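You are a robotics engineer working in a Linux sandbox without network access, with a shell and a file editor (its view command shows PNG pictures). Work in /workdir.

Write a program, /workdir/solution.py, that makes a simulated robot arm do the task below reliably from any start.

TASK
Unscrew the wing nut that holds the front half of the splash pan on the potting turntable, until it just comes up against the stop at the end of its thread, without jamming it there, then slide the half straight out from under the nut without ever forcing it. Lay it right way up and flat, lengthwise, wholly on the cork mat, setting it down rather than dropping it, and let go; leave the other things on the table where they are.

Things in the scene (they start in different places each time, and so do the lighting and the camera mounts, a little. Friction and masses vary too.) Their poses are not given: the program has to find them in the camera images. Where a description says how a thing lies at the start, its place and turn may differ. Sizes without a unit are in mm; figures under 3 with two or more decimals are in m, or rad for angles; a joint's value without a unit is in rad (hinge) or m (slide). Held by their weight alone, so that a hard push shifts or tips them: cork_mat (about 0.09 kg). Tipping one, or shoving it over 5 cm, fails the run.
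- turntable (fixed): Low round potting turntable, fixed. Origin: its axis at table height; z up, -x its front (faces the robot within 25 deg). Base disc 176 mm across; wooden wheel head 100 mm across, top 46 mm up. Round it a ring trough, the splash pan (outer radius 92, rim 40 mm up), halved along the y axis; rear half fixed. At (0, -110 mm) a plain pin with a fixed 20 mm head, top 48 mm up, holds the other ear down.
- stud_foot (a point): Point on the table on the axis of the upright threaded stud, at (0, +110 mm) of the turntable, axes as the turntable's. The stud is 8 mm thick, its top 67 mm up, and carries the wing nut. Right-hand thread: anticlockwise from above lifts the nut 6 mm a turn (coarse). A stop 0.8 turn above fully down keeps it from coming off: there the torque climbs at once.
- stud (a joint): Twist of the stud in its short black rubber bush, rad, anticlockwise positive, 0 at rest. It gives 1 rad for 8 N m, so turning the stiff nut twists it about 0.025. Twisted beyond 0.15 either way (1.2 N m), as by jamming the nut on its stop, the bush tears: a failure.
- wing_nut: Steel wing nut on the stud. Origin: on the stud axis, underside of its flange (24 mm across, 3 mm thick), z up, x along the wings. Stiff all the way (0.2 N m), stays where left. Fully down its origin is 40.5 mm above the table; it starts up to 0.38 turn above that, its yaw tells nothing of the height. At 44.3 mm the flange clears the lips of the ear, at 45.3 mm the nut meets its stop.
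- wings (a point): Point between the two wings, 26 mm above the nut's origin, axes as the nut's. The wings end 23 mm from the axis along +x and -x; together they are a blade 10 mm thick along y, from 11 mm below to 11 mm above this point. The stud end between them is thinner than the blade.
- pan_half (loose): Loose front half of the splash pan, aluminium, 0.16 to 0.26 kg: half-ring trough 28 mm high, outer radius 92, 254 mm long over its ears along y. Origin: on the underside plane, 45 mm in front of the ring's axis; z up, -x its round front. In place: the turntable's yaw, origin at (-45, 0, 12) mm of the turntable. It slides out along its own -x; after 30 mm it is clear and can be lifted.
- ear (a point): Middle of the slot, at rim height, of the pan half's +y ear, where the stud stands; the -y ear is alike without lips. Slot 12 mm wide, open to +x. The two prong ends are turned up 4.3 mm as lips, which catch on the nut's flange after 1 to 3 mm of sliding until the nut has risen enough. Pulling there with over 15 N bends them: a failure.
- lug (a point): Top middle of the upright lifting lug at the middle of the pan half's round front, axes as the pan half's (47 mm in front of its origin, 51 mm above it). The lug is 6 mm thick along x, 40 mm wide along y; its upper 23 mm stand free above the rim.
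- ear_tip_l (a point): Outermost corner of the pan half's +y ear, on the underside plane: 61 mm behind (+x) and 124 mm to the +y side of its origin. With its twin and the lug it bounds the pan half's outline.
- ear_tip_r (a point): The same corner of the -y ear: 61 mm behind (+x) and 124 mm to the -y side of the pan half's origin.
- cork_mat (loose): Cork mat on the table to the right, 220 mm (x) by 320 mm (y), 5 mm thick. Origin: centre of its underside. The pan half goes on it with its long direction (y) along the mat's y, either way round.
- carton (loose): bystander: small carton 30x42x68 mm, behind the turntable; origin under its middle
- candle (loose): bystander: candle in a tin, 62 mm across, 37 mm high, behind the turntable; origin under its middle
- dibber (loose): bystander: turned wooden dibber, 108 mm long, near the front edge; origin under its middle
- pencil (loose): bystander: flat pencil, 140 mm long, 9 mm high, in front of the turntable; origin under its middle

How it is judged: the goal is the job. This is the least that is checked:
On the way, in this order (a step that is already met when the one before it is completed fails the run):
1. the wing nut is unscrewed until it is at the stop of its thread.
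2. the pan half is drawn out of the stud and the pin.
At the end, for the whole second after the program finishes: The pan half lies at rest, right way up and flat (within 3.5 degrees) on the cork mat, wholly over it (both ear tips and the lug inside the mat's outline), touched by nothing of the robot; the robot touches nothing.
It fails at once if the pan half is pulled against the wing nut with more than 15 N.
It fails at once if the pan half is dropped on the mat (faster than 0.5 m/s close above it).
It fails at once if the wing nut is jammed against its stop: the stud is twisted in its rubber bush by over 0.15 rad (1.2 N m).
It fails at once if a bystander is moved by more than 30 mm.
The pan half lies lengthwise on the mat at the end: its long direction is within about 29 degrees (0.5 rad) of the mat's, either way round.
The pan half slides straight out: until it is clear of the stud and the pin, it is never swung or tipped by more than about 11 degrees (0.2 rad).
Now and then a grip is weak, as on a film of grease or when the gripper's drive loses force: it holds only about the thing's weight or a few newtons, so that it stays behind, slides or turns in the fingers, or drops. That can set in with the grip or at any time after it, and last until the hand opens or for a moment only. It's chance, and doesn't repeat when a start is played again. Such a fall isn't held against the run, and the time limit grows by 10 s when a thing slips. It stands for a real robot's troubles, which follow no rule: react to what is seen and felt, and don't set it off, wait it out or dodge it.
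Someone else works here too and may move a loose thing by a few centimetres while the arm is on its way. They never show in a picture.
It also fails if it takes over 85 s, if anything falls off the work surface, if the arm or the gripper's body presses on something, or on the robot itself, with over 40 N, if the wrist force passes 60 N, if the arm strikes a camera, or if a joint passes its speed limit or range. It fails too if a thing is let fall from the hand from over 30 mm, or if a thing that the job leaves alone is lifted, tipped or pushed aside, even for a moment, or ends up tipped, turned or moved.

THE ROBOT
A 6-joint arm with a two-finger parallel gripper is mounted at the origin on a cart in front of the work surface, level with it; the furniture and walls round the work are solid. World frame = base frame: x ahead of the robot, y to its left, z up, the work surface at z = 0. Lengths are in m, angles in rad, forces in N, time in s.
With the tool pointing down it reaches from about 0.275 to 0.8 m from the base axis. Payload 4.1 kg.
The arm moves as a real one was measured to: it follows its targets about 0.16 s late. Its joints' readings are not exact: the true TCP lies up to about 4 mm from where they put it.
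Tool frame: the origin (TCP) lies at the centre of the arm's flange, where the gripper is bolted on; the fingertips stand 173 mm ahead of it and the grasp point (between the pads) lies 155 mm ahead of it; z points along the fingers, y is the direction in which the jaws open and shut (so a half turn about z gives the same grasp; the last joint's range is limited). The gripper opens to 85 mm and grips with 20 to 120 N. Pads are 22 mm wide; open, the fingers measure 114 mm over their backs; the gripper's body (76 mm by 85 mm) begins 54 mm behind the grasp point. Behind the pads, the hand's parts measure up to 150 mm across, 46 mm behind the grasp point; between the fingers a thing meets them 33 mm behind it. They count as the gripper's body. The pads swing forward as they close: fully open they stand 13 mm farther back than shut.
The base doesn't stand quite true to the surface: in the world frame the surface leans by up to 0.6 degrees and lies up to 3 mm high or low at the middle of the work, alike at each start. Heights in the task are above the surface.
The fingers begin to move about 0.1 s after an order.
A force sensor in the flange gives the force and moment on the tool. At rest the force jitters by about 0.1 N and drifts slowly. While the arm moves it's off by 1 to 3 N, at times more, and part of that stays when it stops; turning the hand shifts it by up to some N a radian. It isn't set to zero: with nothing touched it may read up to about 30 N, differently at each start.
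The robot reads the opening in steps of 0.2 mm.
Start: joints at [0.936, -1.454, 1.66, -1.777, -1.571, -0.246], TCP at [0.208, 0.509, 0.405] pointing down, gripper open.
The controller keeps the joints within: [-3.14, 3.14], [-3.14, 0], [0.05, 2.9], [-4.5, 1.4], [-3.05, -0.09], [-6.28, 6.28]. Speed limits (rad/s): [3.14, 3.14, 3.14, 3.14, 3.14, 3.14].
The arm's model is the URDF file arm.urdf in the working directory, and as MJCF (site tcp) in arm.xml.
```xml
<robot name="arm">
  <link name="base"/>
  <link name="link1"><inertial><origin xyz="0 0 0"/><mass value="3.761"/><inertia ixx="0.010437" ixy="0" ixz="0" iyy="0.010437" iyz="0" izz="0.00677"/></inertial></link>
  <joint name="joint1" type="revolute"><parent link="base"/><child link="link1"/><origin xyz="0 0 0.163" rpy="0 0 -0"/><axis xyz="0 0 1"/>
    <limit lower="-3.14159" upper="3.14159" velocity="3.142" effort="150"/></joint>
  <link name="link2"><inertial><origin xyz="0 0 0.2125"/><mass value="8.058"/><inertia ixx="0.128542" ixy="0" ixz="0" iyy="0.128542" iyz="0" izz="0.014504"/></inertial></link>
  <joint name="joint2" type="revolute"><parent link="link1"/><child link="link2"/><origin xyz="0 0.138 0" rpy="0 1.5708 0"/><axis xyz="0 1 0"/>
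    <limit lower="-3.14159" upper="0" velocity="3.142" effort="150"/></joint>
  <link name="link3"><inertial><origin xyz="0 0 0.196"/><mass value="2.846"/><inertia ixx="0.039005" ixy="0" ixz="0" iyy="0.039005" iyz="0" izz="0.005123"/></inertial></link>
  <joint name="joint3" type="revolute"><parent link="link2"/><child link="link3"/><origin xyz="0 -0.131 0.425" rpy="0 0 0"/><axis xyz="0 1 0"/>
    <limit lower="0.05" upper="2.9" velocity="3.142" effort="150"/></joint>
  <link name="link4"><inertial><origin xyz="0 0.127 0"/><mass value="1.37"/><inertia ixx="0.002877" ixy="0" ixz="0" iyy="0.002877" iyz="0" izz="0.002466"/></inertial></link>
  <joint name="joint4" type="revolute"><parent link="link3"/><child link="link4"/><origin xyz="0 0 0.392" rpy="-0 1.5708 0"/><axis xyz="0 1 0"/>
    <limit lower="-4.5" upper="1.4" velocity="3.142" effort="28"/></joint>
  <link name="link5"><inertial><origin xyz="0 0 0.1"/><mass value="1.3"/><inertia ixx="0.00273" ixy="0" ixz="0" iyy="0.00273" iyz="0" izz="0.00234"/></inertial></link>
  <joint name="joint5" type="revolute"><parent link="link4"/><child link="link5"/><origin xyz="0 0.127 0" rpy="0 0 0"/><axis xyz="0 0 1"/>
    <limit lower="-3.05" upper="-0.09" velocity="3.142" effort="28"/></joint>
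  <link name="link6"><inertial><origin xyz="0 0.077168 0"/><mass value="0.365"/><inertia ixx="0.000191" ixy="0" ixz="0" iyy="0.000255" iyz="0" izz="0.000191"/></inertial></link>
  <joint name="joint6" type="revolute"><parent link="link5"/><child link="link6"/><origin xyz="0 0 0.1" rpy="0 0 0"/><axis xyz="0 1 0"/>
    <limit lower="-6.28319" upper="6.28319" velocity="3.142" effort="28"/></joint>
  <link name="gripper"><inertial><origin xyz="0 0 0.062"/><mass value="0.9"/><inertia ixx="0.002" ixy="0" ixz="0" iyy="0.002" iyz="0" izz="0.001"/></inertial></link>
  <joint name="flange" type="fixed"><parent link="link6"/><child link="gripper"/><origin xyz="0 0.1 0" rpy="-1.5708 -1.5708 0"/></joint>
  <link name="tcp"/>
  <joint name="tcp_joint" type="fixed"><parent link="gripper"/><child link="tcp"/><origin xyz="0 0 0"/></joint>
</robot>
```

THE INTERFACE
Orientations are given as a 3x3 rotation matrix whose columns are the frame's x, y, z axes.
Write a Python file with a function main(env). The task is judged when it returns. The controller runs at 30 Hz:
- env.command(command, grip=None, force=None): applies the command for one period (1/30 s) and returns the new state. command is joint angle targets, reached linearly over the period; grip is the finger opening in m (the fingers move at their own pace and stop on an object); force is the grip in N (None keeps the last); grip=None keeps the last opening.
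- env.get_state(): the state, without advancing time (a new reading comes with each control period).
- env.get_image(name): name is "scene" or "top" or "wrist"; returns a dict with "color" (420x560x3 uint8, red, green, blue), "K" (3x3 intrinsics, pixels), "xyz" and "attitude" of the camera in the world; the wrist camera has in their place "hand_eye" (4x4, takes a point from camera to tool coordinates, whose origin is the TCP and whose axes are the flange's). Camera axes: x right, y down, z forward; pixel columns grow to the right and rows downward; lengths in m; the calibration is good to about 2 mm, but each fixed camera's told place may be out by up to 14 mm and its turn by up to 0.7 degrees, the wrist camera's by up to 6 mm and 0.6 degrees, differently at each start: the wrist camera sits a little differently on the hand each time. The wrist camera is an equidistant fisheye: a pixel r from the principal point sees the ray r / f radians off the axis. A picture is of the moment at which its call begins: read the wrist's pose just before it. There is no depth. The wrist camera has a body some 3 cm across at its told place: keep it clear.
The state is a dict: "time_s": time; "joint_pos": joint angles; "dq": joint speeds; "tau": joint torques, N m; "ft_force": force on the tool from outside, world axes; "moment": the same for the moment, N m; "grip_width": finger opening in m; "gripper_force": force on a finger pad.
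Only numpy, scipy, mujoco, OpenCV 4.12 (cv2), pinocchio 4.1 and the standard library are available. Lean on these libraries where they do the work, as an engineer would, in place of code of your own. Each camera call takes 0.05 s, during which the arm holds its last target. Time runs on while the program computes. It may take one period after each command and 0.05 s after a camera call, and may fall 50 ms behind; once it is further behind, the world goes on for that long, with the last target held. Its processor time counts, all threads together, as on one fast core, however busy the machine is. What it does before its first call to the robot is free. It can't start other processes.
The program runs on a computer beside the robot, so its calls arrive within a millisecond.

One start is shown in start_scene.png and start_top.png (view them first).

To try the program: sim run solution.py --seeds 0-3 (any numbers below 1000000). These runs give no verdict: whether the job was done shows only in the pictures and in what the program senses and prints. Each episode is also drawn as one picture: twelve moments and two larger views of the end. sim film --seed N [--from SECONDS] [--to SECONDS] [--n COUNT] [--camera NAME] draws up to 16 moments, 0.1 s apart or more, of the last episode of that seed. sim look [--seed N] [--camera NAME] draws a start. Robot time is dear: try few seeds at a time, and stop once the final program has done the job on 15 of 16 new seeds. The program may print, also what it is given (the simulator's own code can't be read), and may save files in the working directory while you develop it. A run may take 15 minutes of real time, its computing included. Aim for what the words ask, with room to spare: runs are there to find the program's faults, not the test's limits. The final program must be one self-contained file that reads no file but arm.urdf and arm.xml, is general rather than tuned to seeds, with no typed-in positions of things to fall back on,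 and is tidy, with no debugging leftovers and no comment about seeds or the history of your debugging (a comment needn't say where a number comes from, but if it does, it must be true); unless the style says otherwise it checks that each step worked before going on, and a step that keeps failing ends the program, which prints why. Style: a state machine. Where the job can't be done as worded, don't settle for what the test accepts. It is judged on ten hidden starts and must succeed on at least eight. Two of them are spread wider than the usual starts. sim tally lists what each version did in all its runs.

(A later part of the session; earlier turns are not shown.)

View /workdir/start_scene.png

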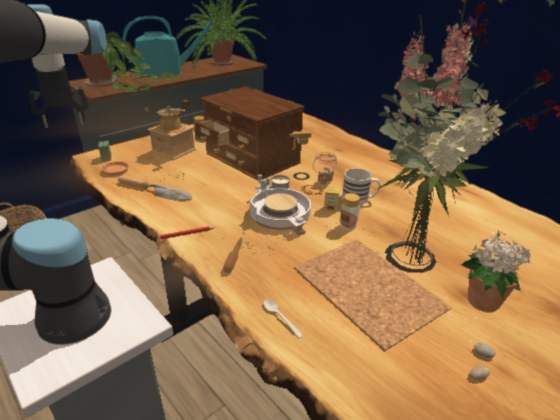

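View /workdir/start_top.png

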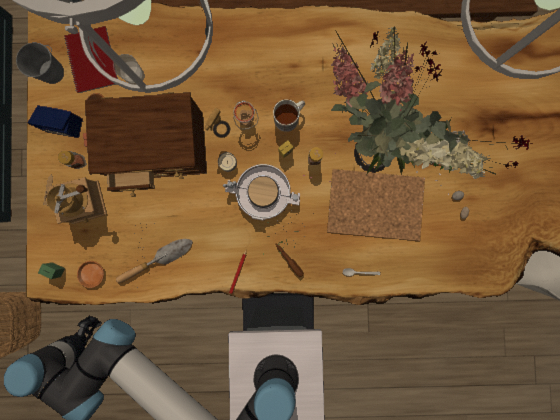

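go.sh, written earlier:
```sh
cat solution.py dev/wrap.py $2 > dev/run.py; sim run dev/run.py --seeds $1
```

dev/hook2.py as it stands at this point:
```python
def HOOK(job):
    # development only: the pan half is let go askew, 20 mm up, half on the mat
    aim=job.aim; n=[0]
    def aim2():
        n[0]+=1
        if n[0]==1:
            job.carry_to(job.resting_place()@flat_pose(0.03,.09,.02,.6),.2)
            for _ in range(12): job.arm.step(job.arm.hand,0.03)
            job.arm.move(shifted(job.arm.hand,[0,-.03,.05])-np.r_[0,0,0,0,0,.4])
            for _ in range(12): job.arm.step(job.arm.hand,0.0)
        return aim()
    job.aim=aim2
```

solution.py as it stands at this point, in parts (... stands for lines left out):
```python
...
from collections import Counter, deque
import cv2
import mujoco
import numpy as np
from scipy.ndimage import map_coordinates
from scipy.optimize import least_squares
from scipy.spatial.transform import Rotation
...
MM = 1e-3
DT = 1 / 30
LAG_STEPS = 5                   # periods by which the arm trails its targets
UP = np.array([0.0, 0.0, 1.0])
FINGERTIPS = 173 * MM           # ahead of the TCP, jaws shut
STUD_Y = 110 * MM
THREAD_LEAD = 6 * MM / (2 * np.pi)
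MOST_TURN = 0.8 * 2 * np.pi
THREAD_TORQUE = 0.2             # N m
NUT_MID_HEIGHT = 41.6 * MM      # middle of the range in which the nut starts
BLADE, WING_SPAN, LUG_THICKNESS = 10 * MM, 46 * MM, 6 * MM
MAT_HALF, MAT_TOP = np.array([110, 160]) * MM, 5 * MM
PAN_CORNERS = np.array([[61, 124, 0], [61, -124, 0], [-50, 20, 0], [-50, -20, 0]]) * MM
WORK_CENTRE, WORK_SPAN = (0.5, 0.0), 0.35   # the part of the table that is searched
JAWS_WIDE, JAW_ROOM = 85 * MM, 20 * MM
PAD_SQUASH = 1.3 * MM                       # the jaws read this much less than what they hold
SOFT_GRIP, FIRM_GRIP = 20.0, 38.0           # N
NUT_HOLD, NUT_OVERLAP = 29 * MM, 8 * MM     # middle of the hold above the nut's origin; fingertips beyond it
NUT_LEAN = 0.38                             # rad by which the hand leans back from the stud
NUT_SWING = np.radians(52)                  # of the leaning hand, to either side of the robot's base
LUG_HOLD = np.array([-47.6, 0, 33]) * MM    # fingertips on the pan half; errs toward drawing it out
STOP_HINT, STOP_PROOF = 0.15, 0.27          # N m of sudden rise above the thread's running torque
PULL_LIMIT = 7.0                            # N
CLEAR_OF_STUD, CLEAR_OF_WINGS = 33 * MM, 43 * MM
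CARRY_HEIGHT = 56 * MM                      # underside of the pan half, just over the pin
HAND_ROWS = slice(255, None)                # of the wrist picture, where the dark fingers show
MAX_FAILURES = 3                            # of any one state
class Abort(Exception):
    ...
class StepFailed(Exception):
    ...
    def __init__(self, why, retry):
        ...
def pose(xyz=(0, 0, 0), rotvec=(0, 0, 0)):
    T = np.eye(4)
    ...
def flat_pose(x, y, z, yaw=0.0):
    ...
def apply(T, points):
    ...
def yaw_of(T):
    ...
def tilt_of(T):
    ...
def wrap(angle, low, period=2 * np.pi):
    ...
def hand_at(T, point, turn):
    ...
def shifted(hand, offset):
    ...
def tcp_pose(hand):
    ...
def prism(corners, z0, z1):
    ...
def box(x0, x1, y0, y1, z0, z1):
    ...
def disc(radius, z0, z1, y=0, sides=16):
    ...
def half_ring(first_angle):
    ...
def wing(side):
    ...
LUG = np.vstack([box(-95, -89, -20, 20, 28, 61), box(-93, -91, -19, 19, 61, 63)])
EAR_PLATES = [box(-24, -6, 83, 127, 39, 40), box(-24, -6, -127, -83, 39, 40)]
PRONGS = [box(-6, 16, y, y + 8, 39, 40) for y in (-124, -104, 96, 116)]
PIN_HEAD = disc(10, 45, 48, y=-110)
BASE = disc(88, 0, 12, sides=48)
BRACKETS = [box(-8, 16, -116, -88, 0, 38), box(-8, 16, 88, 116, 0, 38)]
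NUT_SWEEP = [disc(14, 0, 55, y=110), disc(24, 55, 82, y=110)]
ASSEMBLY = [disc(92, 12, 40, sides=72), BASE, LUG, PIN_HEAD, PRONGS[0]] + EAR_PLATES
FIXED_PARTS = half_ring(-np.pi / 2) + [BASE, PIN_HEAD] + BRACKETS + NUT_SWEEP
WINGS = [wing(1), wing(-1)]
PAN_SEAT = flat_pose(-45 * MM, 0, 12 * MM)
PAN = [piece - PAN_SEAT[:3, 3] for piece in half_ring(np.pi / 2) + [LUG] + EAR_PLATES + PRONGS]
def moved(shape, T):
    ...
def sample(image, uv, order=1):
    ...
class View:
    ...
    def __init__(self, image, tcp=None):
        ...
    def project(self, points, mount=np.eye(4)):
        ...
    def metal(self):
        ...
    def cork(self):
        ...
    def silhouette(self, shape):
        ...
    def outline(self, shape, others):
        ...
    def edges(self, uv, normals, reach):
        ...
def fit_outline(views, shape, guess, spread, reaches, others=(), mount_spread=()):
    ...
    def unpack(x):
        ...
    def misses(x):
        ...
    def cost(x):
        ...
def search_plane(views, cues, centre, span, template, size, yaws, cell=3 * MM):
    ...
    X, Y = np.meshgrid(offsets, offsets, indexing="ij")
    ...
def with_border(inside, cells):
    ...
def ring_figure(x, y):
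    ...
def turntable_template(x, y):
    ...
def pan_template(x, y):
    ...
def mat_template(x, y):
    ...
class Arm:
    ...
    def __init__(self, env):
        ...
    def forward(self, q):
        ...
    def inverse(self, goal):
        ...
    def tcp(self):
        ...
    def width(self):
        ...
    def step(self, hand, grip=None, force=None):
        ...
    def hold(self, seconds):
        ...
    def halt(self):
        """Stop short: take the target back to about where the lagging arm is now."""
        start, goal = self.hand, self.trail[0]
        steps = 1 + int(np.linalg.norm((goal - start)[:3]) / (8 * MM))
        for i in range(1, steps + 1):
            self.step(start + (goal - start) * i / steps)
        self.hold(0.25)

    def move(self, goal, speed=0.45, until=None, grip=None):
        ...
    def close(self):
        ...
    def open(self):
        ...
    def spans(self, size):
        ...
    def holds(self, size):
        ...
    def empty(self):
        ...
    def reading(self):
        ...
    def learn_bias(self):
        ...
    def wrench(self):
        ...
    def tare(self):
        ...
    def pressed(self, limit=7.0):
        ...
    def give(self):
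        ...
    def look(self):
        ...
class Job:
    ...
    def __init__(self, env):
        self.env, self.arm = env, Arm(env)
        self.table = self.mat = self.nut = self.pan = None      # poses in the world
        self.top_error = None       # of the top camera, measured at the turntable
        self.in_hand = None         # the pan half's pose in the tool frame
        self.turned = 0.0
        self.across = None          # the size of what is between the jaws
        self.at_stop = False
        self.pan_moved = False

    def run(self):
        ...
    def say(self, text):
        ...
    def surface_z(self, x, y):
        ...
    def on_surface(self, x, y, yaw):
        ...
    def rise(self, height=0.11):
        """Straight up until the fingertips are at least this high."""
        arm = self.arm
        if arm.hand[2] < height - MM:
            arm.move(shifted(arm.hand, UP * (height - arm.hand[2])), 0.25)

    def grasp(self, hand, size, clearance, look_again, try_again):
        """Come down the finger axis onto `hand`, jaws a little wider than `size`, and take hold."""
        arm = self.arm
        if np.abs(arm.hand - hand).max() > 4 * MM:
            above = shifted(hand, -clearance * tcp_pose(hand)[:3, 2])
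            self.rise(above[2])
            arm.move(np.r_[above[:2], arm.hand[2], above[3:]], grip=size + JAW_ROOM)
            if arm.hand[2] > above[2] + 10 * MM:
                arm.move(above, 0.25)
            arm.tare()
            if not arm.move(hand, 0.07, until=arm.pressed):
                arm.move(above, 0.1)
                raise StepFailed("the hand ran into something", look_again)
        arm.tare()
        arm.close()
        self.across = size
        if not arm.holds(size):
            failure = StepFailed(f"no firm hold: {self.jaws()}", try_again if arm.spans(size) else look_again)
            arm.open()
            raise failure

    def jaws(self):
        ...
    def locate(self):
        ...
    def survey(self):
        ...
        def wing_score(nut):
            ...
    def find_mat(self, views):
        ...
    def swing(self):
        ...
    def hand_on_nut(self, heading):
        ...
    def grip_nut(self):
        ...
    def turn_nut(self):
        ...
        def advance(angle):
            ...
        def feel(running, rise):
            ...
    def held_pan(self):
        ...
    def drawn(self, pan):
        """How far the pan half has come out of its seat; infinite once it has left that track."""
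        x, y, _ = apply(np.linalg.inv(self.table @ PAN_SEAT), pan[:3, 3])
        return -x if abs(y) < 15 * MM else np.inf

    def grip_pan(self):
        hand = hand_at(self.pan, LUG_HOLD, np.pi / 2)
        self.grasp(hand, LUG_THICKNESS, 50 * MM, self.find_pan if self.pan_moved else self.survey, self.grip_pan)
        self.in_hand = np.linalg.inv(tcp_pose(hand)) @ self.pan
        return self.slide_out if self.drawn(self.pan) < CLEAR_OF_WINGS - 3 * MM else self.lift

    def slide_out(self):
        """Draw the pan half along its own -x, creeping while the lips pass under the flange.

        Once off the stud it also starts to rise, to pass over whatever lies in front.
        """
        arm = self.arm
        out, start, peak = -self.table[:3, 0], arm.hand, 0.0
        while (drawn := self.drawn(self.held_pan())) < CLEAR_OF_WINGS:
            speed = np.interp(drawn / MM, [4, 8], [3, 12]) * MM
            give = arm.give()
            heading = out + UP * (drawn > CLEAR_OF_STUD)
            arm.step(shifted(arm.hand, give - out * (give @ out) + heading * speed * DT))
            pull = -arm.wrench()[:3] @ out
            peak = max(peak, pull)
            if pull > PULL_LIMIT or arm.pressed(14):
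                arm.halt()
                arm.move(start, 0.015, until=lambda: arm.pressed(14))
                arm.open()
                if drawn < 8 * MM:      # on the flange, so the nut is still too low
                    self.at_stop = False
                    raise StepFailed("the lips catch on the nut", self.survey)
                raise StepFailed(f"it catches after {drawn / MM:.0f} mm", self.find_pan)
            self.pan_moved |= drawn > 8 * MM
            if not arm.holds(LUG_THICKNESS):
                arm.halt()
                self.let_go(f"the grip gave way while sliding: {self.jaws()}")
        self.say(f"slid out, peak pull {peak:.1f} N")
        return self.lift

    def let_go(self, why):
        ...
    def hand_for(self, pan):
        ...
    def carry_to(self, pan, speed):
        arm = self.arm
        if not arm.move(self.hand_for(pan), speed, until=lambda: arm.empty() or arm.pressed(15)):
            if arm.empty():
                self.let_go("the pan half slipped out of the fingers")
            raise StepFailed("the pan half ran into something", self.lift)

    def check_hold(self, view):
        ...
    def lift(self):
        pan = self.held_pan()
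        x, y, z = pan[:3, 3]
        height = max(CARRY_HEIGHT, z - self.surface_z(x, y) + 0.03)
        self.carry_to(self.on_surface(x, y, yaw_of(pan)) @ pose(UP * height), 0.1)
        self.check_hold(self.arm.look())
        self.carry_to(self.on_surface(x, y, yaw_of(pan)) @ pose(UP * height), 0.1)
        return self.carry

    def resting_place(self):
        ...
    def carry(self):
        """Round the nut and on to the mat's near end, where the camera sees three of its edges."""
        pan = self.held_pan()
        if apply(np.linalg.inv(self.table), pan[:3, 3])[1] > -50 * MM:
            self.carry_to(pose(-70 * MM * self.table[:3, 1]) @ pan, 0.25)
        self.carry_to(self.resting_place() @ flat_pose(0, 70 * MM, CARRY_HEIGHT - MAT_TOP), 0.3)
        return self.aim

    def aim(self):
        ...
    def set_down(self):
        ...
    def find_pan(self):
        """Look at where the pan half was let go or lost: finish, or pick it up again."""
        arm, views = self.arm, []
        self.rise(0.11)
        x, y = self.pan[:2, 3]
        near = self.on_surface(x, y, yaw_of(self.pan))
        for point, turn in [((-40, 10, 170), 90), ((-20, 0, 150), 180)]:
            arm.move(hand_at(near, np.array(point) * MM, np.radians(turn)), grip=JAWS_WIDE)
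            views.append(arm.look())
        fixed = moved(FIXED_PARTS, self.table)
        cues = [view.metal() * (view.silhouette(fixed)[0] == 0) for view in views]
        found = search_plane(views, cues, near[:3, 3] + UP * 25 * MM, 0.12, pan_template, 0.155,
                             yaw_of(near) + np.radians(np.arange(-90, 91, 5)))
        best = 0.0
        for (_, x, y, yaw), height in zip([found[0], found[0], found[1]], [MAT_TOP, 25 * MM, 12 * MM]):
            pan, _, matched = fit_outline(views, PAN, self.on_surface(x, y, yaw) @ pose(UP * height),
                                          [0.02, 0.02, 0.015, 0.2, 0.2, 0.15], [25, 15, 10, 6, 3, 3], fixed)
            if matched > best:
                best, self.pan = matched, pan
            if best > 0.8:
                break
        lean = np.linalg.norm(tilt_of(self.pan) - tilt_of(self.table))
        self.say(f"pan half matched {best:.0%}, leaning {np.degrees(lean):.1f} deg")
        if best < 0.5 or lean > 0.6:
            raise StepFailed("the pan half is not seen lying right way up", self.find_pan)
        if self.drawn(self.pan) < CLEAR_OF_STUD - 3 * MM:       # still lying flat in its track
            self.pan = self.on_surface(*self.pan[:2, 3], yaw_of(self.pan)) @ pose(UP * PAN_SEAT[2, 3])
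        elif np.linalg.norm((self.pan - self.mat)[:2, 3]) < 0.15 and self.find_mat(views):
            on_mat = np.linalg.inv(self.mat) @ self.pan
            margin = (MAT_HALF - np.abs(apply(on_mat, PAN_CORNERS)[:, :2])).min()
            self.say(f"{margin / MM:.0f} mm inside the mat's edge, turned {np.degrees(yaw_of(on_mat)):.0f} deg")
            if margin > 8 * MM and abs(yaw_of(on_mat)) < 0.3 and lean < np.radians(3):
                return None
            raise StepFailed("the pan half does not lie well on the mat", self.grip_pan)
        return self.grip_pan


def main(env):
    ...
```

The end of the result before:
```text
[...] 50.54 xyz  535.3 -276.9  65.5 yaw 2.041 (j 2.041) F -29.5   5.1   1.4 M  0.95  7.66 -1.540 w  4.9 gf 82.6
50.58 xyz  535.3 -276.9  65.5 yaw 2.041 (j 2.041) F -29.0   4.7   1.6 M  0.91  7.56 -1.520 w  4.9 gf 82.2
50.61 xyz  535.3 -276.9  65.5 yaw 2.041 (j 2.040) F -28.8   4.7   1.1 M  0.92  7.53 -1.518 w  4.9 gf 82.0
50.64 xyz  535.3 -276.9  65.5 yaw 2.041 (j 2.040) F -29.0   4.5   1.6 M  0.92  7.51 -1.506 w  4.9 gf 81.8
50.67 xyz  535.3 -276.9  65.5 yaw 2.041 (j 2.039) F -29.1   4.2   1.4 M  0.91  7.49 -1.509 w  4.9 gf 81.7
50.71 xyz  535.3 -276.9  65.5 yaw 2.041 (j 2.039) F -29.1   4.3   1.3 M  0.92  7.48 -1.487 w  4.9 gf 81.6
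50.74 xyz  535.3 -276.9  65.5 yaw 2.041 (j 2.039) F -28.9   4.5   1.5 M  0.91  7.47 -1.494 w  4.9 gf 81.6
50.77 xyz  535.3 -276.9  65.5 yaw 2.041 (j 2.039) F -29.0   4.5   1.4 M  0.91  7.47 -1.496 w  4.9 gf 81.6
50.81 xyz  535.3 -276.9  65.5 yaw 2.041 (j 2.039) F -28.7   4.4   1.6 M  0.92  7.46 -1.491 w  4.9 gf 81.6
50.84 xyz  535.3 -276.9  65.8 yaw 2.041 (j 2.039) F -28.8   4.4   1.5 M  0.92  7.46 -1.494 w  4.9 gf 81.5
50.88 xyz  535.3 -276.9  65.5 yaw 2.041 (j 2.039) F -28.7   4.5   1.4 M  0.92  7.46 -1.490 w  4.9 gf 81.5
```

```bash
cd /workdir; python3 - <<'E'
s=open('solution.py').read()
def rep(a,b):
    global s
    assert s.count(a)==1,a
    s=s.replace(a,b)
rep('''        arm = self.arm
        if not arm.move(self.hand_for(pan), speed,''','''        arm, start = self.arm, self.arm.hand
        if not arm.move(self.hand_for(pan), speed,''')
rep('''            raise StepFailed("the pan half ran into something", self.lift)''','''            arm.move(arm.hand + 0.3 * (start - arm.hand), 0.1)
            raise StepFailed("the pan half ran into something", self.lift)''')
open('solution.py','w').write(s)
E
sed -i 's/flat_pose(0.03,.09,.02,.6)/flat_pose(0.0,.09,.02,.45)/' dev/hook2.py
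cat > dev/hook3.py <<'E'
def HOOK(job):
    # development only: the jaws let go for a moment early in the first carry
    carry=job.carry; step=job.arm.step; n=[None]
    def step2(h,grip=None,force=None):
        if n[0] is not None:
            n[0]+=1
            if n[0]==6: grip=0.014
            if n[0]==14: grip=0.0
        return step(h,grip,force)
    def carry2():
        if n[0] is None: n[0]=0
        return carry()
    job.carry=carry2; job.arm.step=step2
E
bash dev/go.sh 8 dev/hook2.py | grep -v -e turn -e grip_nut; bash dev/go.sh 10 dev/hook3.py | grep -v -e turn_nut -e grip_nut
```

```text
seed 8: ran (67.63 s, 0.82 s of it while the program computed)
  peaks (forces smoothed over 0.04 s; joint_speed as a share of its limit): {'wrist_N': 5.45, 'joint_speed': 0.75}; upsets: ['cork_mat was moved 16 mm at 49.0 s']
  printed:
      0.0 s  locate
      0.0 s  survey
     37.4 s  grip_pan
     41.2 s  slide_out
     46.1 s  slid out, peak pull 1.7 N
     46.1 s  lift
     46.9 s  in hand: matched 96%, off by 1.4 mm and 0.8 deg
     47.3 s  carry
     49.4 s  aim2
     51.6 s  aim2 failed: the pan half slipped out of the fingers
     51.6 s  find_pan
     53.7 s  pan half matched 86%, leaning 1.1 deg
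     53.7 s  mat match 0.66, 15 mm from where expected
     53.7 s  find_pan failed: the pan half does not lie well on the mat
     53.7 s  grip_pan
     57.7 s  lift
     58.8 s  in hand: matched 91%, off by 1.7 mm and 0.7 deg
     59.2 s  carry
     59.6 s  aim2
     59.9 s  in hand: matched 90%, off by 1.7 mm and 0.7 deg
     59.9 s  mat match 0.32, 4 mm from where expected
     59.9 s  set_down
     60.8 s  in hand: matched 91%, off by 1.6 mm and 0.8 deg
     60.8 s  mat match 0.40, 0 mm from where expected
     63.3 s  touched down +4.3 mm from the expected height
     63.5 s  find_pan
     66.1 s  pan half matched 89%, leaning 1.1 deg
     66.1 s  mat match 0.65, 4 mm from where expected
     66.1 s  done: the pan half lies on the mat
    dev/log_539_191.pkl tilt [ 1.  -0.4] z 1.7
seed 8 drawn, picture: /workdir/pics/film_26_8.png
1 run
seed 10: ran (60.16 s, 0.78 s of it while the program computed)
  peaks (forces smoothed over 0.04 s; joint_speed as a share of its limit): {'wrist_N': 6.78, 'joint_speed': 0.75}
  printed:
      0.0 s  locate
      0.0 s  match: turntable 0.77, mat 0.78
      0.0 s  survey
      6.0 s  outline matched: turntable 99%, wings 90%
     11.6 s  turned 0.10 turn
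     18.9 s  turned 0.35 turn
     29.0 s  turned 0.60 turn, at the stop: the torque rose by 0.27 N m
     29.3 s  grip_pan
     34.3 s  slide_out
     39.2 s  slid out, peak pull 1.4 N
     39.2 s  lift
     40.1 s  in hand: matched 96%, off by 0.9 mm and 1.4 deg
     40.5 s  carry2
     41.7 s  carry2 failed: the pan half slipped out of the fingers
     41.7 s  find_pan
     44.2 s  pan half matched 92%, leaning 4.7 deg
     44.2 s  grip_pan
     48.3 s  lift
     49.4 s  in hand: matched 96%, off by 1.3 mm and 0.5 deg
     49.8 s  carry2
     51.9 s  aim
     52.2 s  in hand: matched 91%, off by 1.3 mm and 0.7 deg
     52.2 s  mat match 0.32, 3 mm from where expected
     52.2 s  set_down
     53.2 s  in hand: matched 91%, off by 1.2 mm and 0.7 deg
     53.2 s  mat match 0.42, 0 mm from where expected
     55.8 s  touched down +3.6 mm from the expected height
     56.0 s  find_pan
     58.6 s  pan half matched 90%, leaning 0.7 deg
     58.6 s  mat match 0.67, 0 mm from where expected
     58.6 s  36 mm inside the mat's edge, turned 0 deg
     58.6 s  done: the pan half lies on the mat
    dev/log_552_88.pkl tilt [ 0.9 -3.1] z -0.2
seed 10 drawn, picture: /workdir/pics/film_27_10.png
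1 run
```

```bash
cd /workdir; python3 - <<'E'
s=open('solution.py').read()
def rep(a,b):
    global s
    assert s.count(a)==1,a
    s=s.replace(a,b)
rep("steps = 1 + int(np.linalg.norm((goal - start)[:3]) / (8 * MM))","steps = 1 + int(max(np.linalg.norm((goal - start)[:3]) / (8 * MM), np.linalg.norm((goal - start)[3:]) / 0.06))")
rep('''        """How far the pan half has come out of its seat; infinite once it has left that track."""
        x, y, _ = apply(np.linalg.inv(self.table @ PAN_SEAT), pan[:3, 3])
        return -x if abs(y) < 15 * MM else np.inf
''','''        """How far the pan half has come out of its seat."""
        return -apply(np.linalg.inv(self.table @ PAN_SEAT), pan[:3, 3])[0]
''')
rep("return self.slide_out if self.drawn(self.pan) < CLEAR_OF_WINGS - 3 * MM else self.lift","return self.lift if self.pan_is_out else self.slide_out")
rep('''N")
        return self.lift
''','''N")
        self.pan_is_out = True
        return self.lift
''')
rep("        self.pan_moved = False\n","        self.pan_moved = self.pan_is_out = False\n")
rep("if self.drawn(self.pan) < CLEAR_OF_STUD - 3 * MM:       # still lying flat in its track","if not self.pan_is_out and self.drawn(self.pan) < CLEAR_OF_STUD:       # still flat in its track")
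rep('''        pan = self.held_pan()
        x, y, z = pan[:3, 3]
        height = max(CARRY_HEIGHT, z - self.surface_z(x, y) + 0.03)
        self.carry_to(self.on_surface(x, y, yaw_of(pan)) @ pose(UP * height), 0.1)
        self.check_hold(self.arm.look())
        self.carry_to(self.on_surface(x, y, yaw_of(pan)) @ pose(UP * height), 0.1)
        return self.carry
''','''        """Up to carrying height, and level; back down again if the grip turns out weak."""
        arm, start, pan = self.arm, self.arm.hand, self.held_pan()
        x, y, z = pan[:3, 3]
        clearance = z - self.surface_z(x, y)
        aloft = self.on_surface(x, y, yaw_of(pan)) @ pose(UP * max(CARRY_HEIGHT, clearance + 0.03))
        self.carry_to(aloft, 0.1)
        if not arm.holds(LUG_THICKNESS) and clearance < 25 * MM:
            why = f"the grip gave way on lifting: {self.jaws()}"
            arm.move(start, 0.03, until=lambda: arm.empty() or arm.pressed())
            self.let_go(why)
        self.check_hold(arm.look())
        self.carry_to(aloft, 0.1)
        return self.carry
''')
open('solution.py','w').write(s)
E
sed -n '1,62p;300,900p' solution.py; awk 'length>120' solution.py
```

```text
"""Unscrew the wing nut, slide the pan half out and lay it on the cork mat.

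The top camera finds things roughly. The wrist camera then fits their outlines
exactly, calibrating its own mount on the way. Every contact is made by feel.
"""
from collections import Counter, deque

import cv2
import mujoco
import numpy as np
from scipy.ndimage import map_coordinates
from scipy.optimize import least_squares
from scipy.spatial.transform import Rotation

cv2.setNumThreads(1)

MM = 1e-3
DT = 1 / 30
LAG_STEPS = 5                   # periods by which the arm trails its targets
UP = np.array([0.0, 0.0, 1.0])
FINGERTIPS = 173 * MM           # ahead of the TCP, jaws shut

STUD_Y = 110 * MM
THREAD_LEAD = 6 * MM / (2 * np.pi)
MOST_TURN = 0.8 * 2 * np.pi
THREAD_TORQUE = 0.2             # N m
NUT_MID_HEIGHT = 41.6 * MM      # middle of the range in which the nut starts
BLADE, WING_SPAN, LUG_THICKNESS = 10 * MM, 46 * MM, 6 * MM
MAT_HALF, MAT_TOP = np.array([110, 160]) * MM, 5 * MM
PAN_CORNERS = np.array([[61, 124, 0], [61, -124, 0], [-50, 20, 0], [-50, -20, 0]]) * MM

WORK_CENTRE, WORK_SPAN = (0.5, 0.0), 0.35   # the part of the table that is searched

JAWS_WIDE, JAW_ROOM = 85 * MM, 20 * MM
PAD_SQUASH = 1.3 * MM                       # the jaws read this much less than what they hold
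SOFT_GRIP, FIRM_GRIP = 20.0, 38.0           # N
NUT_HOLD, NUT_OVERLAP = 29 * MM, 8 * MM     # middle of the hold above the nut's origin; fingertips beyond it
NUT_LEAN = 0.38                             # rad by which the hand leans back from the stud
NUT_SWING = np.radians(52)                  # of the leaning hand, to either side of the robot's base
LUG_HOLD = np.array([-47.6, 0, 33]) * MM    # fingertips on the pan half; errs toward drawing it out
STOP_HINT, STOP_PROOF = 0.15, 0.27          # N m of sudden rise above the thread's running torque
PULL_LIMIT = 7.0                            # N
CLEAR_OF_STUD, CLEAR_OF_WINGS = 33 * MM, 43 * MM
CARRY_HEIGHT = 56 * MM                      # underside of the pan half, just over the pin
HAND_ROWS = slice(255, None)                # of the wrist picture, where the dark fingers show
MAX_FAILURES = 3                            # of any one state


class Abort(Exception):
    """The job cannot go on."""


class StepFailed(Exception):
    """A step did not work; the machine goes on in the state `retry`."""

    def __init__(self, why, retry):
        super().__init__(why)
        self.retry = retry


# ---------------------------------------------------------------- geometry

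    pad = int(size / cell)
    half = pad + int(span / cell)
    offsets = np.arange(-half, half + 1) * cell
    X, Y = np.meshgrid(offsets, offsets, indexing="ij")
    plane = centre + np.dstack([X, Y, 0 * X])
    maps = np.array([sample(cue.astype("f4"), view.project(plane)) for view, cue in zip(views, cues)])
    evidence = (maps.sum(0) / np.maximum((maps != 0).sum(0), 1)).astype("f4")
    inner, valid = (slice(half - pad, half + pad + 1),) * 2, (slice(pad, -pad),) * 2
    results = []
    for yaw in yaws:
        c, s = np.cos(yaw), np.sin(yaw)
        weights = template(c * X[inner] + s * Y[inner], c * Y[inner] - s * X[inner]).astype("f4")
        score = cv2.matchTemplate(evidence, weights, cv2.TM_CCORR) / np.abs(weights).sum()
        score -= 0.05 * np.hypot(X[valid], Y[valid])      # ties go to the expected place
        best = np.unravel_index(score.argmax(), score.shape)
        results.append((score[best], *plane[valid][best][:2], yaw))
    return sorted(results, reverse=True)


def with_border(inside, cells):
    """Template weights: +1 inside a figure, -1 in a band round it."""
    band = cv2.dilate(inside.astype("u1"), np.ones((2 * cells + 1,) * 2, "u1"))
    return 2.0 * inside - band


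def ring_figure(x, y):
    r = np.hypot(x, y)
    ears = (x > -24 * MM) & (x < 16 * MM) & (r > 85 * MM) & (abs(y) < 126 * MM)
    return ((r > 52 * MM) & (r < 92 * MM)) | ears


def turntable_template(x, y):
    return with_border(ring_figure(x, y), 4)


def pan_template(x, y):
    x = x + PAN_SEAT[0, 3]
    return with_border(ring_figure(x, y) & ((x < 0) | (abs(y) > 96 * MM)), 4)


def mat_template(x, y):
    return with_border((abs(x) < MAT_HALF[0]) & (abs(y) < MAT_HALF[1]), 5)


# ------------------------------------------------------------------- robot

class Arm:
    """Cartesian control in hand coordinates (see hand_at), gripper, force sensor and cameras."""

    def __init__(self, env):
        self.model = mujoco.MjModel.from_xml_path("arm.xml")
        self.data = mujoco.MjData(self.model)
        self.env = env
        self.state = env.get_state()
        self.q = np.array(self.state["joint_pos"])
        tcp = self.forward(self.q)
        self.hand = hand_at(tcp @ pose(rotvec=(np.pi, 0, 0)), (0, 0, -FINGERTIPS), 0)
        self.trail = deque([self.hand] * LAG_STEPS, maxlen=LAG_STEPS)
        self.mount = np.eye(4)
        self.free_readings = []
        self.bias = np.zeros((3, 6))
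        self.felt = deque([np.zeros(6)], maxlen=8)      # the latest wrenches

    def forward(self, q):
        self.data.qpos[:] = q
        mujoco.mj_kinematics(self.model, self.data)
        T = pose(self.data.site("tcp").xpos)
        T[:3, :3] = self.data.site("tcp").xmat.reshape(3, 3)
        return T

    def inverse(self, goal):
        q, jacobian = self.q.copy(), np.zeros((6, 6))
        for _ in range(20):
            T = self.forward(q)
            error = np.r_[goal[:3, 3] - T[:3, 3],
                          Rotation.from_matrix(goal[:3, :3] @ T[:3, :3].T).as_rotvec()]
            if np.abs(error).max() < 1e-6:
                low, high = self.model.jnt_range.T
                if np.all((q > low) & (q < high)) and np.abs(q - self.q).max() < 3.0 * DT:
                    return q
                break
            mujoco.mj_comPos(self.model, self.data)
            mujoco.mj_jacSite(self.model, self.data, jacobian[:3], jacobian[3:], self.model.site("tcp").id)
            q += np.linalg.solve(jacobian, error)
        raise Abort(f"the arm cannot reach {goal[:3, 3].round(3)} within its limits")

    @property
    def tcp(self):
        return self.forward(self.state["joint_pos"])

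    @property
    def width(self):
        return self.state["grip_width"]

    def step(self, hand, grip=None, force=None):
        self.q, self.hand = self.inverse(tcp_pose(hand)), np.array(hand)
        self.trail.append(self.hand)
        self.state = self.env.command(self.q, grip=grip, force=force)
        self.felt.append(self.wrench())

    def hold(self, seconds):
        for _ in range(round(seconds / DT)):
            self.step(self.hand)

    def halt(self):
        """Stop short: take the target back to about where the lagging arm is now."""
        start, goal = self.hand, self.trail[0]
        steps = 1 + int(max(np.linalg.norm((goal - start)[:3]) / (8 * MM), np.linalg.norm((goal - start)[3:]) / 0.06))
        for i in range(1, steps + 1):
            self.step(start + (goal - start) * i / steps)
        self.hold(0.25)

    def move(self, goal, speed=0.45, until=None, grip=None):
        """Smooth straight move with a peak speed. Returns False if `until()` cut it short."""
        start = self.hand
        delta = goal - start
        seconds = max(0.35, np.pi / 2 * max(np.linalg.norm(delta[:3]) / speed, abs(delta[5]) / 2.2,
                                            np.linalg.norm(delta[3:5]) / 1.0))
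        steps = int(np.ceil(seconds / DT))
        for i in range(1, steps + 1):
            self.step(start + delta * (1 - np.cos(np.pi * i / steps)) / 2, grip)
            if until and until():
                self.halt()
                return False
        return True

    def close(self):
        """Shut the jaws softly, let the hand centre itself on the thing, then grip firmly."""
        widths = deque(maxlen=5)
        for i in range(60):
            self.step(shifted(self.hand, self.give()), 0.0, SOFT_GRIP)
            widths.append(self.width)
            if i > 10 and np.ptp(widths) < 0.3 * MM:
                break
        for _ in range(9):
            self.step(shifted(self.hand, self.give()), 0.0, FIRM_GRIP)

    def open(self):
        """Open the jaws just enough to come off the thing."""
        width = min(max(self.width, LUG_THICKNESS) + JAW_ROOM, JAWS_WIDE)
        for _ in range(45):
            self.step(self.hand, width)
            if abs(self.width - width) < 3 * MM:
                break

    def spans(self, size):
        return abs(self.width + PAD_SQUASH - size) < 2.5 * MM

    def holds(self, size):
        return self.spans(size) and self.state["gripper_force"] > SOFT_GRIP / 2

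    def empty(self):
        return self.width < 2 * MM

    def reading(self):
        """Terms of the sensor's bias, which swings with the hand's yaw, and its raw wrench."""
        yaw = yaw_of(self.tcp)
        return np.array([1, np.cos(yaw), np.sin(yaw)]), np.r_[self.state["ft_force"], self.state["moment"]]

    def learn_bias(self):
        """Add the present reading, taken with nothing touched, to the bias model."""
        self.free_readings.append(self.reading())
        terms, wrenches = map(np.array, zip(*self.free_readings))
        self.bias = np.linalg.lstsq(terms, wrenches, rcond=1e-2)[0]

    def wrench(self):
        terms, raw = self.reading()
        return raw - terms @ self.bias

    def tare(self):
        self.hold(0.33)
        self.bias[0] += np.mean(list(self.felt)[-4:], axis=0)

    def pressed(self, limit=7.0):
        return np.linalg.norm(self.wrench()[:3]) > limit

    def give(self):
        """Small shift per period that yields to the force on the hand."""
        force = self.wrench()[:3]
        return np.clip(1.5e-4 * (force - np.clip(force, -1.5, 1.5)), -3 * MM, 3 * MM) * DT

    def look(self):
        self.hold(0.3)
        tcp = self.tcp
        view = View(self.env.get_image("wrist"), tcp)
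        view.camera = view.camera @ self.mount
        return view


# ----------------------------------------------------------- state machine

class Job:
    """Each state is a method that returns the next state, or raises StepFailed."""

    def __init__(self, env):
        self.env, self.arm = env, Arm(env)
        self.table = self.mat = self.nut = self.pan = None      # poses in the world
        self.top_error = None       # of the top camera, measured at the turntable
        self.in_hand = None         # the pan half's pose in the tool frame
        self.turned = 0.0
        self.across = None          # the size of what is between the jaws
        self.at_stop = False
        self.pan_moved = self.pan_is_out = False

    def run(self):
        state, failures = self.locate, Counter()
        while state:
            self.say(state.__name__)
            try:
                state = state()
            except StepFailed as failure:
                self.say(f"{state.__name__} failed: {failure}")
                failures[state] += 1
                if failures[state] > MAX_FAILURES:
                    raise Abort(f"{state.__name__} keeps failing: {failure}") from None
                state = failure.retry
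        self.say("done: the pan half lies on the mat")

    def say(self, text):
        print(f"{self.arm.state['time_s']:5.1f} s  {text}")

    def surface_z(self, x, y):
        origin, normal = self.table[:3, 3], self.table[:3, 2]
        return origin[2] - normal[:2] @ ([x, y] - origin[:2]) / normal[2]

    def on_surface(self, x, y, yaw):
        return pose((x, y, self.surface_z(x, y)), (*tilt_of(self.table), 0)) @ flat_pose(0, 0, 0, yaw)

    def rise(self, height=0.11):
        """Straight up until the fingertips are at least this high."""
        arm = self.arm
        if arm.hand[2] < height - MM:
            arm.move(shifted(arm.hand, UP * (height - arm.hand[2])), 0.25)

    def grasp(self, hand, size, clearance, look_again, try_again):
        """Come down the finger axis onto `hand`, jaws a little wider than `size`, and take hold."""
        arm = self.arm
        if np.abs(arm.hand - hand).max() > 4 * MM:
            above = shifted(hand, -clearance * tcp_pose(hand)[:3, 2])
            self.rise(above[2])
            arm.move(np.r_[above[:2], arm.hand[2], above[3:]], grip=size + JAW_ROOM)
            if arm.hand[2] > above[2] + 10 * MM:
                arm.move(above, 0.25)
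            arm.tare()
            if not arm.move(hand, 0.07, until=arm.pressed):
                arm.move(above, 0.1)
                raise StepFailed("the hand ran into something", look_again)
        arm.tare()
        arm.close()
        self.across = size
        if not arm.holds(size):
            failure = StepFailed(f"no firm hold: {self.jaws()}", try_again if arm.spans(size) else look_again)
            arm.open()
            raise failure

    def jaws(self):
        return f"jaws at {self.arm.width / MM:.1f} mm, {self.arm.state['gripper_force']:.0f} N"

    # -- finding things

    def locate(self):
        """Top camera: the turntable in front of the robot, the mat to its right."""
        top = View(self.env.get_image("top"))
        score, x, y, yaw = search_plane([top], [top.metal()], np.r_[WORK_CENTRE, 35 * MM], WORK_SPAN,
                                        turntable_template, 0.145, np.radians(np.arange(-45, 46, 3)))[0]
        mat_score, *mat = search_plane([top], [top.cork()], np.r_[x, y - 0.4, MAT_TOP], WORK_SPAN,
                                       mat_template, 0.22, np.radians(np.arange(-90, 90, 3)))[0]
        self.say(f"match: turntable {score:.2f}, mat {mat_score:.2f}")
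        if score < 0.35 or mat_score < 0.22:
            self.arm.hold(0.5)
            raise StepFailed("the turntable or the mat is not in the top picture", self.locate)
        self.table, self.mat = flat_pose(x, y, 0, yaw), flat_pose(mat[0], mat[1], 0, mat[2])
        return self.survey

    def survey(self):
        """Wrist camera, from all round: the turntable, the camera's mount and the nut."""
        arm, views = self.arm, []
        self.rise(0.15)
        stations = [((-10, 20, 155), 90), ((-10, 20, 150), 180), ((-20, 50, 150), 270), ((-45, 15, 150), 320)]
        for point, turn in stations:
            hand = hand_at(self.table, np.array(point) * MM, np.radians(turn))
            if np.linalg.norm((hand - arm.hand)[:2]) > 0.25:
                # Come in high and from the robot's side, clear of tall things.
                arm.move(np.r_[hand[0] - 0.07, hand[1] + 0.02, arm.hand[2], hand[3:]], 0.6)
            arm.move(hand, grip=JAWS_WIDE)
            views.append(arm.look())
            arm.learn_bias()
        table, mount, matched = fit_outline(
            views, ASSEMBLY, self.table, [0.02, 0.02, 0.003, 0.006, 0.006, 0.1], [45, 30, 15, 6, 3, 3],
            moved(NUT_SWEEP + BRACKETS, self.table), [0.003] * 3 + [0.006] * 3)
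        if matched < 0.6:
            raise StepFailed(f"only {matched:.0%} of the turntable's outline fits", self.survey)
        if self.top_error is None:
            self.top_error = (table - self.table)[:2, 3]
            self.mat[:2, 3] += self.top_error
        self.table, self.pan, arm.mount = table, table @ PAN_SEAT, arm.mount @ mount

        behind = moved(ASSEMBLY + PRONGS + BRACKETS, table)
        cues = [view.metal() * (view.silhouette(behind)[0] == 0) for view in views]

        def wing_score(nut):
            return sum(cue[view.silhouette(moved(WINGS, nut))[0] > 0].sum() for view, cue in zip(views, cues))

        nut = max((table @ flat_pose(0, STUD_Y, NUT_MID_HEIGHT, a) for a in np.radians(np.arange(0, 180, 4))),
                  key=wing_score)
        self.nut, _, wings_matched = fit_outline(
            views, WINGS, nut, [0.0005, 0.0005, 0.001, 1e-4, 1e-4, 0.1], [4, 3, 2], behind)
        self.say(f"outline matched: turntable {matched:.0%}, wings {wings_matched:.0%}")
        if wings_matched < 0.35:
            raise StepFailed("the nut's wings cannot be made out", self.survey)
        return self.grip_pan if self.at_stop else self.grip_nut

    def find_mat(self, views):
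        """Update the mat's pose, which someone may have changed; False if it is not seen."""
        yaws = yaw_of(self.mat) + np.radians(np.arange(-24, 25, 1.5))
        centre = np.r_[self.mat[:2, 3], self.surface_z(*self.mat[:2, 3]) + MAT_TOP]
        score, x, y, yaw = search_plane(views, [view.cork() for view in views], centre, 0.1,
                                        mat_template, 0.22, yaws)[0]
        self.say(f"mat match {score:.2f}, {np.hypot(x - centre[0], y - centre[1]) / MM:.0f} mm from where expected")
        if score > 0.12:
            self.mat = self.on_surface(x, y, yaw)
        return score > 0.12

    # -- the nut

    # A half turn of an upright hand would swing its knuckles and its camera into the
    # furniture that can stand close behind the stud. So the hand leans back toward the robot
    # and works in quarter turns, holding the wings by their faces and by their ends in turn.

    def swing(self):
        """The first and the last heading of the leaning hand."""
        to_robot = np.pi + np.arctan2(self.nut[1, 3], self.nut[0, 3])
        return to_robot - NUT_SWING, to_robot + NUT_SWING

    def hand_on_nut(self, heading):
        hold = pose(apply(self.nut, UP * NUT_HOLD), (*tilt_of(self.table), 0))
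        hand = hand_at(hold @ flat_pose(0, 0, 0, heading) @ pose(rotvec=(0, NUT_LEAN, 0)), -UP * NUT_OVERLAP, 0)
        hand[5] = wrap(hand[5], heading - np.pi)
        return hand

    def grip_nut(self):
        heading = wrap(yaw_of(self.nut), self.swing()[0], np.pi / 2)
        by_ends = abs(np.sin(heading - yaw_of(self.nut))) > 0.5
        self.grasp(self.hand_on_nut(heading), WING_SPAN if by_ends else BLADE, 32 * MM, self.survey, self.grip_nut)
        return self.turn_nut

    def turn_nut(self):
        """One anticlockwise stroke, until the torque climbs or the swing is used up."""
        arm = self.arm
        start, last, torques = arm.hand[5], self.swing()[1], []

        def advance(angle):
            heading = arm.hand[5]
            turn = self.hand_on_nut(heading + angle) - self.hand_on_nut(heading)
            arm.step(shifted(arm.hand + turn, arm.give() + UP * THREAD_LEAD * angle))

        def feel(running, rise):
            """What, if anything, ends the stroke. Side forces on the fingers have no moment about their axis."""
            torques.append(arm.felt[-1][3:] @ arm.tcp[:3, 2] / np.cos(NUT_LEAN))
            climbs = torques[-1] > running + rise
            if arm.pressed(18) or climbs and np.linalg.norm((arm.felt[-1] - arm.felt[0])[:3]) > 6:
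                return "the turning hand met something"
            if not arm.holds(self.across):
                return f"the wings slipped in the fingers: {self.jaws()}"
            return "stop" if climbs else None

        rate, event = 0.0, None
        while arm.hand[5] < last and not event:
            done = self.turned + arm.hand[5] - start
            cruise = 0.6 if done < 2.0 else 0.3     # the stop is at least 2.6 rad away at the start
            rate += np.clip(min(cruise, 0.15 + 3 * (last - arm.hand[5])) - rate, -1.5 * DT, 1.5 * DT)
            advance(rate * DT)
            # The sensor drifts as the hand swings, so the running torque is a recent one.
            running = np.median(torques[-14:-3]) if len(torques) > 24 else THREAD_TORQUE
            event = feel(running, STOP_HINT)
            if event == "stop":
                # A real stop goes on climbing when the hand has stood still and creeps on.
                arm.halt()
                rate = 0.12
                for _ in range(24):
                    advance(rate * DT)
                    if event := feel(running, STOP_PROOF):
                        break
        arm.halt()
        turn = arm.hand[5] - start
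        self.turned += turn
        self.nut = self.nut @ flat_pose(0, 0, turn * THREAD_LEAD, turn)
        self.at_stop = event == "stop"
        self.say(f"turned {self.turned / (2 * np.pi):.2f} turn"
                 + (f", at the stop: the torque rose by {torques[-1] - running:.2f} N m" if self.at_stop else ""))
        arm.open()
        if self.at_stop:
            return self.grip_pan
        if event:
            raise StepFailed(event, self.survey)
        if self.turned > MOST_TURN + 1.5:
            raise Abort("the nut turns on and on without meeting its stop")
        return self.grip_nut

    # -- the pan half

    def held_pan(self):
        """Where the hand's present target puts the pan half."""
        return tcp_pose(self.arm.hand) @ self.in_hand

    def drawn(self, pan):
        """How far the pan half has come out of its seat."""
        return -apply(np.linalg.inv(self.table @ PAN_SEAT), pan[:3, 3])[0]

    def grip_pan(self):
        hand = hand_at(self.pan, LUG_HOLD, np.pi / 2)
        self.grasp(hand, LUG_THICKNESS, 50 * MM, self.find_pan if self.pan_moved else self.survey, self.grip_pan)
        self.in_hand = np.linalg.inv(tcp_pose(hand)) @ self.pan
        return self.lift if self.pan_is_out else self.slide_out

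    def slide_out(self):
        """Draw the pan half along its own -x, creeping while the lips pass under the flange.

        Once off the stud it also starts to rise, to pass over whatever lies in front.
        """
        arm = self.arm
        out, start, peak = -self.table[:3, 0], arm.hand, 0.0
        while (drawn := self.drawn(self.held_pan())) < CLEAR_OF_WINGS:
            speed = np.interp(drawn / MM, [4, 8], [3, 12]) * MM
            give = arm.give()
            heading = out + UP * (drawn > CLEAR_OF_STUD)
            arm.step(shifted(arm.hand, give - out * (give @ out) + heading * speed * DT))
            pull = -arm.wrench()[:3] @ out
            peak = max(peak, pull)
            if pull > PULL_LIMIT or arm.pressed(14):
                arm.halt()
                arm.move(start, 0.015, until=lambda: arm.pressed(14))
                arm.open()
                if drawn < 8 * MM:      # on the flange, so the nut is still too low
                    self.at_stop = False
                    raise StepFailed("the lips catch on the nut", self.survey)
                raise StepFailed(f"it catches after {drawn / MM:.0f} mm", self.find_pan)
            self.pan_moved |= drawn > 8 * MM
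            if not arm.holds(LUG_THICKNESS):
                arm.halt()
                self.let_go(f"the grip gave way while sliding: {self.jaws()}")
        self.say(f"slid out, peak pull {peak:.1f} N")
        self.pan_is_out = True
        return self.lift

    def let_go(self, why):
        """Open a hand that is empty, or whose load is on or just over its support."""
        self.pan, self.pan_moved = self.arm.tcp @ self.in_hand, True
        self.arm.open()
        raise StepFailed(why, self.find_pan)

    def hand_for(self, pan):
        """Hand coordinates that bring the held pan half to a pose."""
        tool = pan @ np.linalg.inv(self.in_hand) @ pose(rotvec=(np.pi, 0, 0))
        hand = hand_at(tool, (0, 0, -FINGERTIPS), 0)
        hand[5] = wrap(hand[5], self.arm.hand[5] - np.pi)
        return hand

    def carry_to(self, pan, speed):
        arm, start = self.arm, self.arm.hand
        if not arm.move(self.hand_for(pan), speed, until=lambda: arm.empty() or arm.pressed(15)):
            if arm.empty():
                self.let_go("the pan half slipped out of the fingers")
            arm.move(arm.hand + 0.3 * (start - arm.hand), 0.1)
            raise StepFailed("the pan half ran into something", self.lift)

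    def check_hold(self, view):
        """See how the pan half hangs in the hand, and allow for it if it has slipped."""
        if self.arm.empty():
            self.let_go("the pan half slipped out of the fingers")
        expected, fixed = self.arm.tcp @ self.in_hand, moved(FIXED_PARTS, self.table)
        pan, _, matched = fit_outline([view], PAN, expected, [0.002, 0.004, 0.008, 0.15, 0.04, 0.01],
                                      [12, 6, 3], fixed)
        if matched < 0.6:
            pan, _, matched = fit_outline([view], PAN, expected, [0.005, 0.006, 0.012, 0.3, 0.2, 0.03],
                                          [50, 35, 20, 10, 5, 3], fixed)
        change = np.linalg.inv(expected) @ pan
        shift, tip = np.linalg.norm(change[:3, 3]), np.linalg.norm(tilt_of(change))
        self.say(f"in hand: matched {matched:.0%}, off by {shift / MM:.1f} mm and {np.degrees(tip):.1f} deg")
        if matched > 0.6 and (shift > 3 * MM or tip > 0.035):
            self.in_hand = self.in_hand @ change
        return matched > 0.6

    def lift(self):
        """Up to carrying height, and level; back down again if the grip turns out weak."""
        arm, start, pan = self.arm, self.arm.hand, self.held_pan()
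        x, y, z = pan[:3, 3]
        clearance = z - self.surface_z(x, y)
        aloft = self.on_surface(x, y, yaw_of(pan)) @ pose(UP * max(CARRY_HEIGHT, clearance + 0.03))
        self.carry_to(aloft, 0.1)
        if not arm.holds(LUG_THICKNESS) and clearance < 25 * MM:
            why = f"the grip gave way on lifting: {self.jaws()}"
            arm.move(start, 0.03, until=lambda: arm.empty() or arm.pressed())
            self.let_go(why)
        self.check_hold(arm.look())
        self.carry_to(aloft, 0.1)
        return self.carry

    def resting_place(self):
        """Lengthwise on the mat, a little toward the robot, which keeps the hand off things behind."""
        return self.on_surface(*self.mat[:2, 3], yaw_of(self.mat)) @ flat_pose(-15 * MM, 0, MAT_TOP)

    def carry(self):
        """Round the nut and on to the mat's near end, where the camera sees three of its edges."""
        pan = self.held_pan()
        if apply(np.linalg.inv(self.table), pan[:3, 3])[1] > -50 * MM:
            self.carry_to(pose(-70 * MM * self.table[:3, 1]) @ pan, 0.25)
        self.carry_to(self.resting_place() @ flat_pose(0, 70 * MM, CARRY_HEIGHT - MAT_TOP), 0.3)
        return self.aim

    def aim(self):
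        view = self.arm.look()
        self.check_hold(view)
        if not self.find_mat([view]):
            raise StepFailed("the mat is not under the camera", self.aim)
        return self.set_down

    def set_down(self):
        """Lower the pan half to just over the mat, then creep until the mat is felt."""
        arm = self.arm
        self.carry_to(self.resting_place() @ pose(UP * 35 * MM), 0.2)
        view = arm.look()
        hold_is_known = self.check_hold(view)
        self.find_mat([view])
        place = self.resting_place()
        self.carry_to(place @ pose(UP * (12 if hold_is_known else 35) * MM), 0.08)
        arm.tare()
        level = self.hand_for(place)[2]
        while not (touched := arm.wrench()[2] > 3.5) and arm.hand[2] > level - 9 * MM and not arm.empty():
            arm.step(shifted(arm.hand, -UP * 7 * MM * DT))
        arm.halt()
        self.say(f"{'touched down' if touched else 'no touch felt'} "
                 f"{(arm.hand[2] - level) / MM:+.1f} mm from the expected height")
        self.pan = arm.tcp @ self.in_hand
        arm.open()
        return self.find_pan

    def find_pan(self):
        """Look at where the pan half was let go or lost: finish, or pick it up again."""
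        arm, views = self.arm, []
        self.rise(0.11)
        x, y = self.pan[:2, 3]
        near = self.on_surface(x, y, yaw_of(self.pan))
        for point, turn in [((-40, 10, 170), 90), ((-20, 0, 150), 180)]:
            arm.move(hand_at(near, np.array(point) * MM, np.radians(turn)), grip=JAWS_WIDE)
            views.append(arm.look())
        fixed = moved(FIXED_PARTS, self.table)
        cues = [view.metal() * (view.silhouette(fixed)[0] == 0) for view in views]
        found = search_plane(views, cues, near[:3, 3] + UP * 25 * MM, 0.12, pan_template, 0.155,
                             yaw_of(near) + np.radians(np.arange(-90, 91, 5)))
        best = 0.0
        for (_, x, y, yaw), height in zip([found[0], found[0], found[1]], [MAT_TOP, 25 * MM, 12 * MM]):
            pan, _, matched = fit_outline(views, PAN, self.on_surface(x, y, yaw) @ pose(UP * height),
                                          [0.02, 0.02, 0.015, 0.2, 0.2, 0.15], [25, 15, 10, 6, 3, 3], fixed)
            if matched > best:
                best, self.pan = matched, pan
            if best > 0.8:
                break
        lean = np.linalg.norm(tilt_of(self.pan) - tilt_of(self.table))
        self.say(f"pan half matched {best:.0%}, leaning {np.degrees(lean):.1f} deg")
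        if best < 0.5 or lean > 0.6:
            raise StepFailed("the pan half is not seen lying right way up", self.find_pan)
        if not self.pan_is_out and self.drawn(self.pan) < CLEAR_OF_STUD:       # still flat in its track
            self.pan = self.on_surface(*self.pan[:2, 3], yaw_of(self.pan)) @ pose(UP * PAN_SEAT[2, 3])
        elif np.linalg.norm((self.pan - self.mat)[:2, 3]) < 0.15 and self.find_mat(views):
            on_mat = np.linalg.inv(self.mat) @ self.pan
            margin = (MAT_HALF - np.abs(apply(on_mat, PAN_CORNERS)[:, :2])).min()
            self.say(f"{margin / MM:.0f} mm inside the mat's edge, turned {np.degrees(yaw_of(on_mat)):.0f} deg")
            if margin > 8 * MM and abs(yaw_of(on_mat)) < 0.3 and lean < np.radians(3):
                return None
            raise StepFailed("the pan half does not lie well on the mat", self.grip_pan)
        return self.grip_pan


def main(env):
    try:
        Job(env).run()
    except Abort as reason:
        print(f"stopped: {reason}")
```

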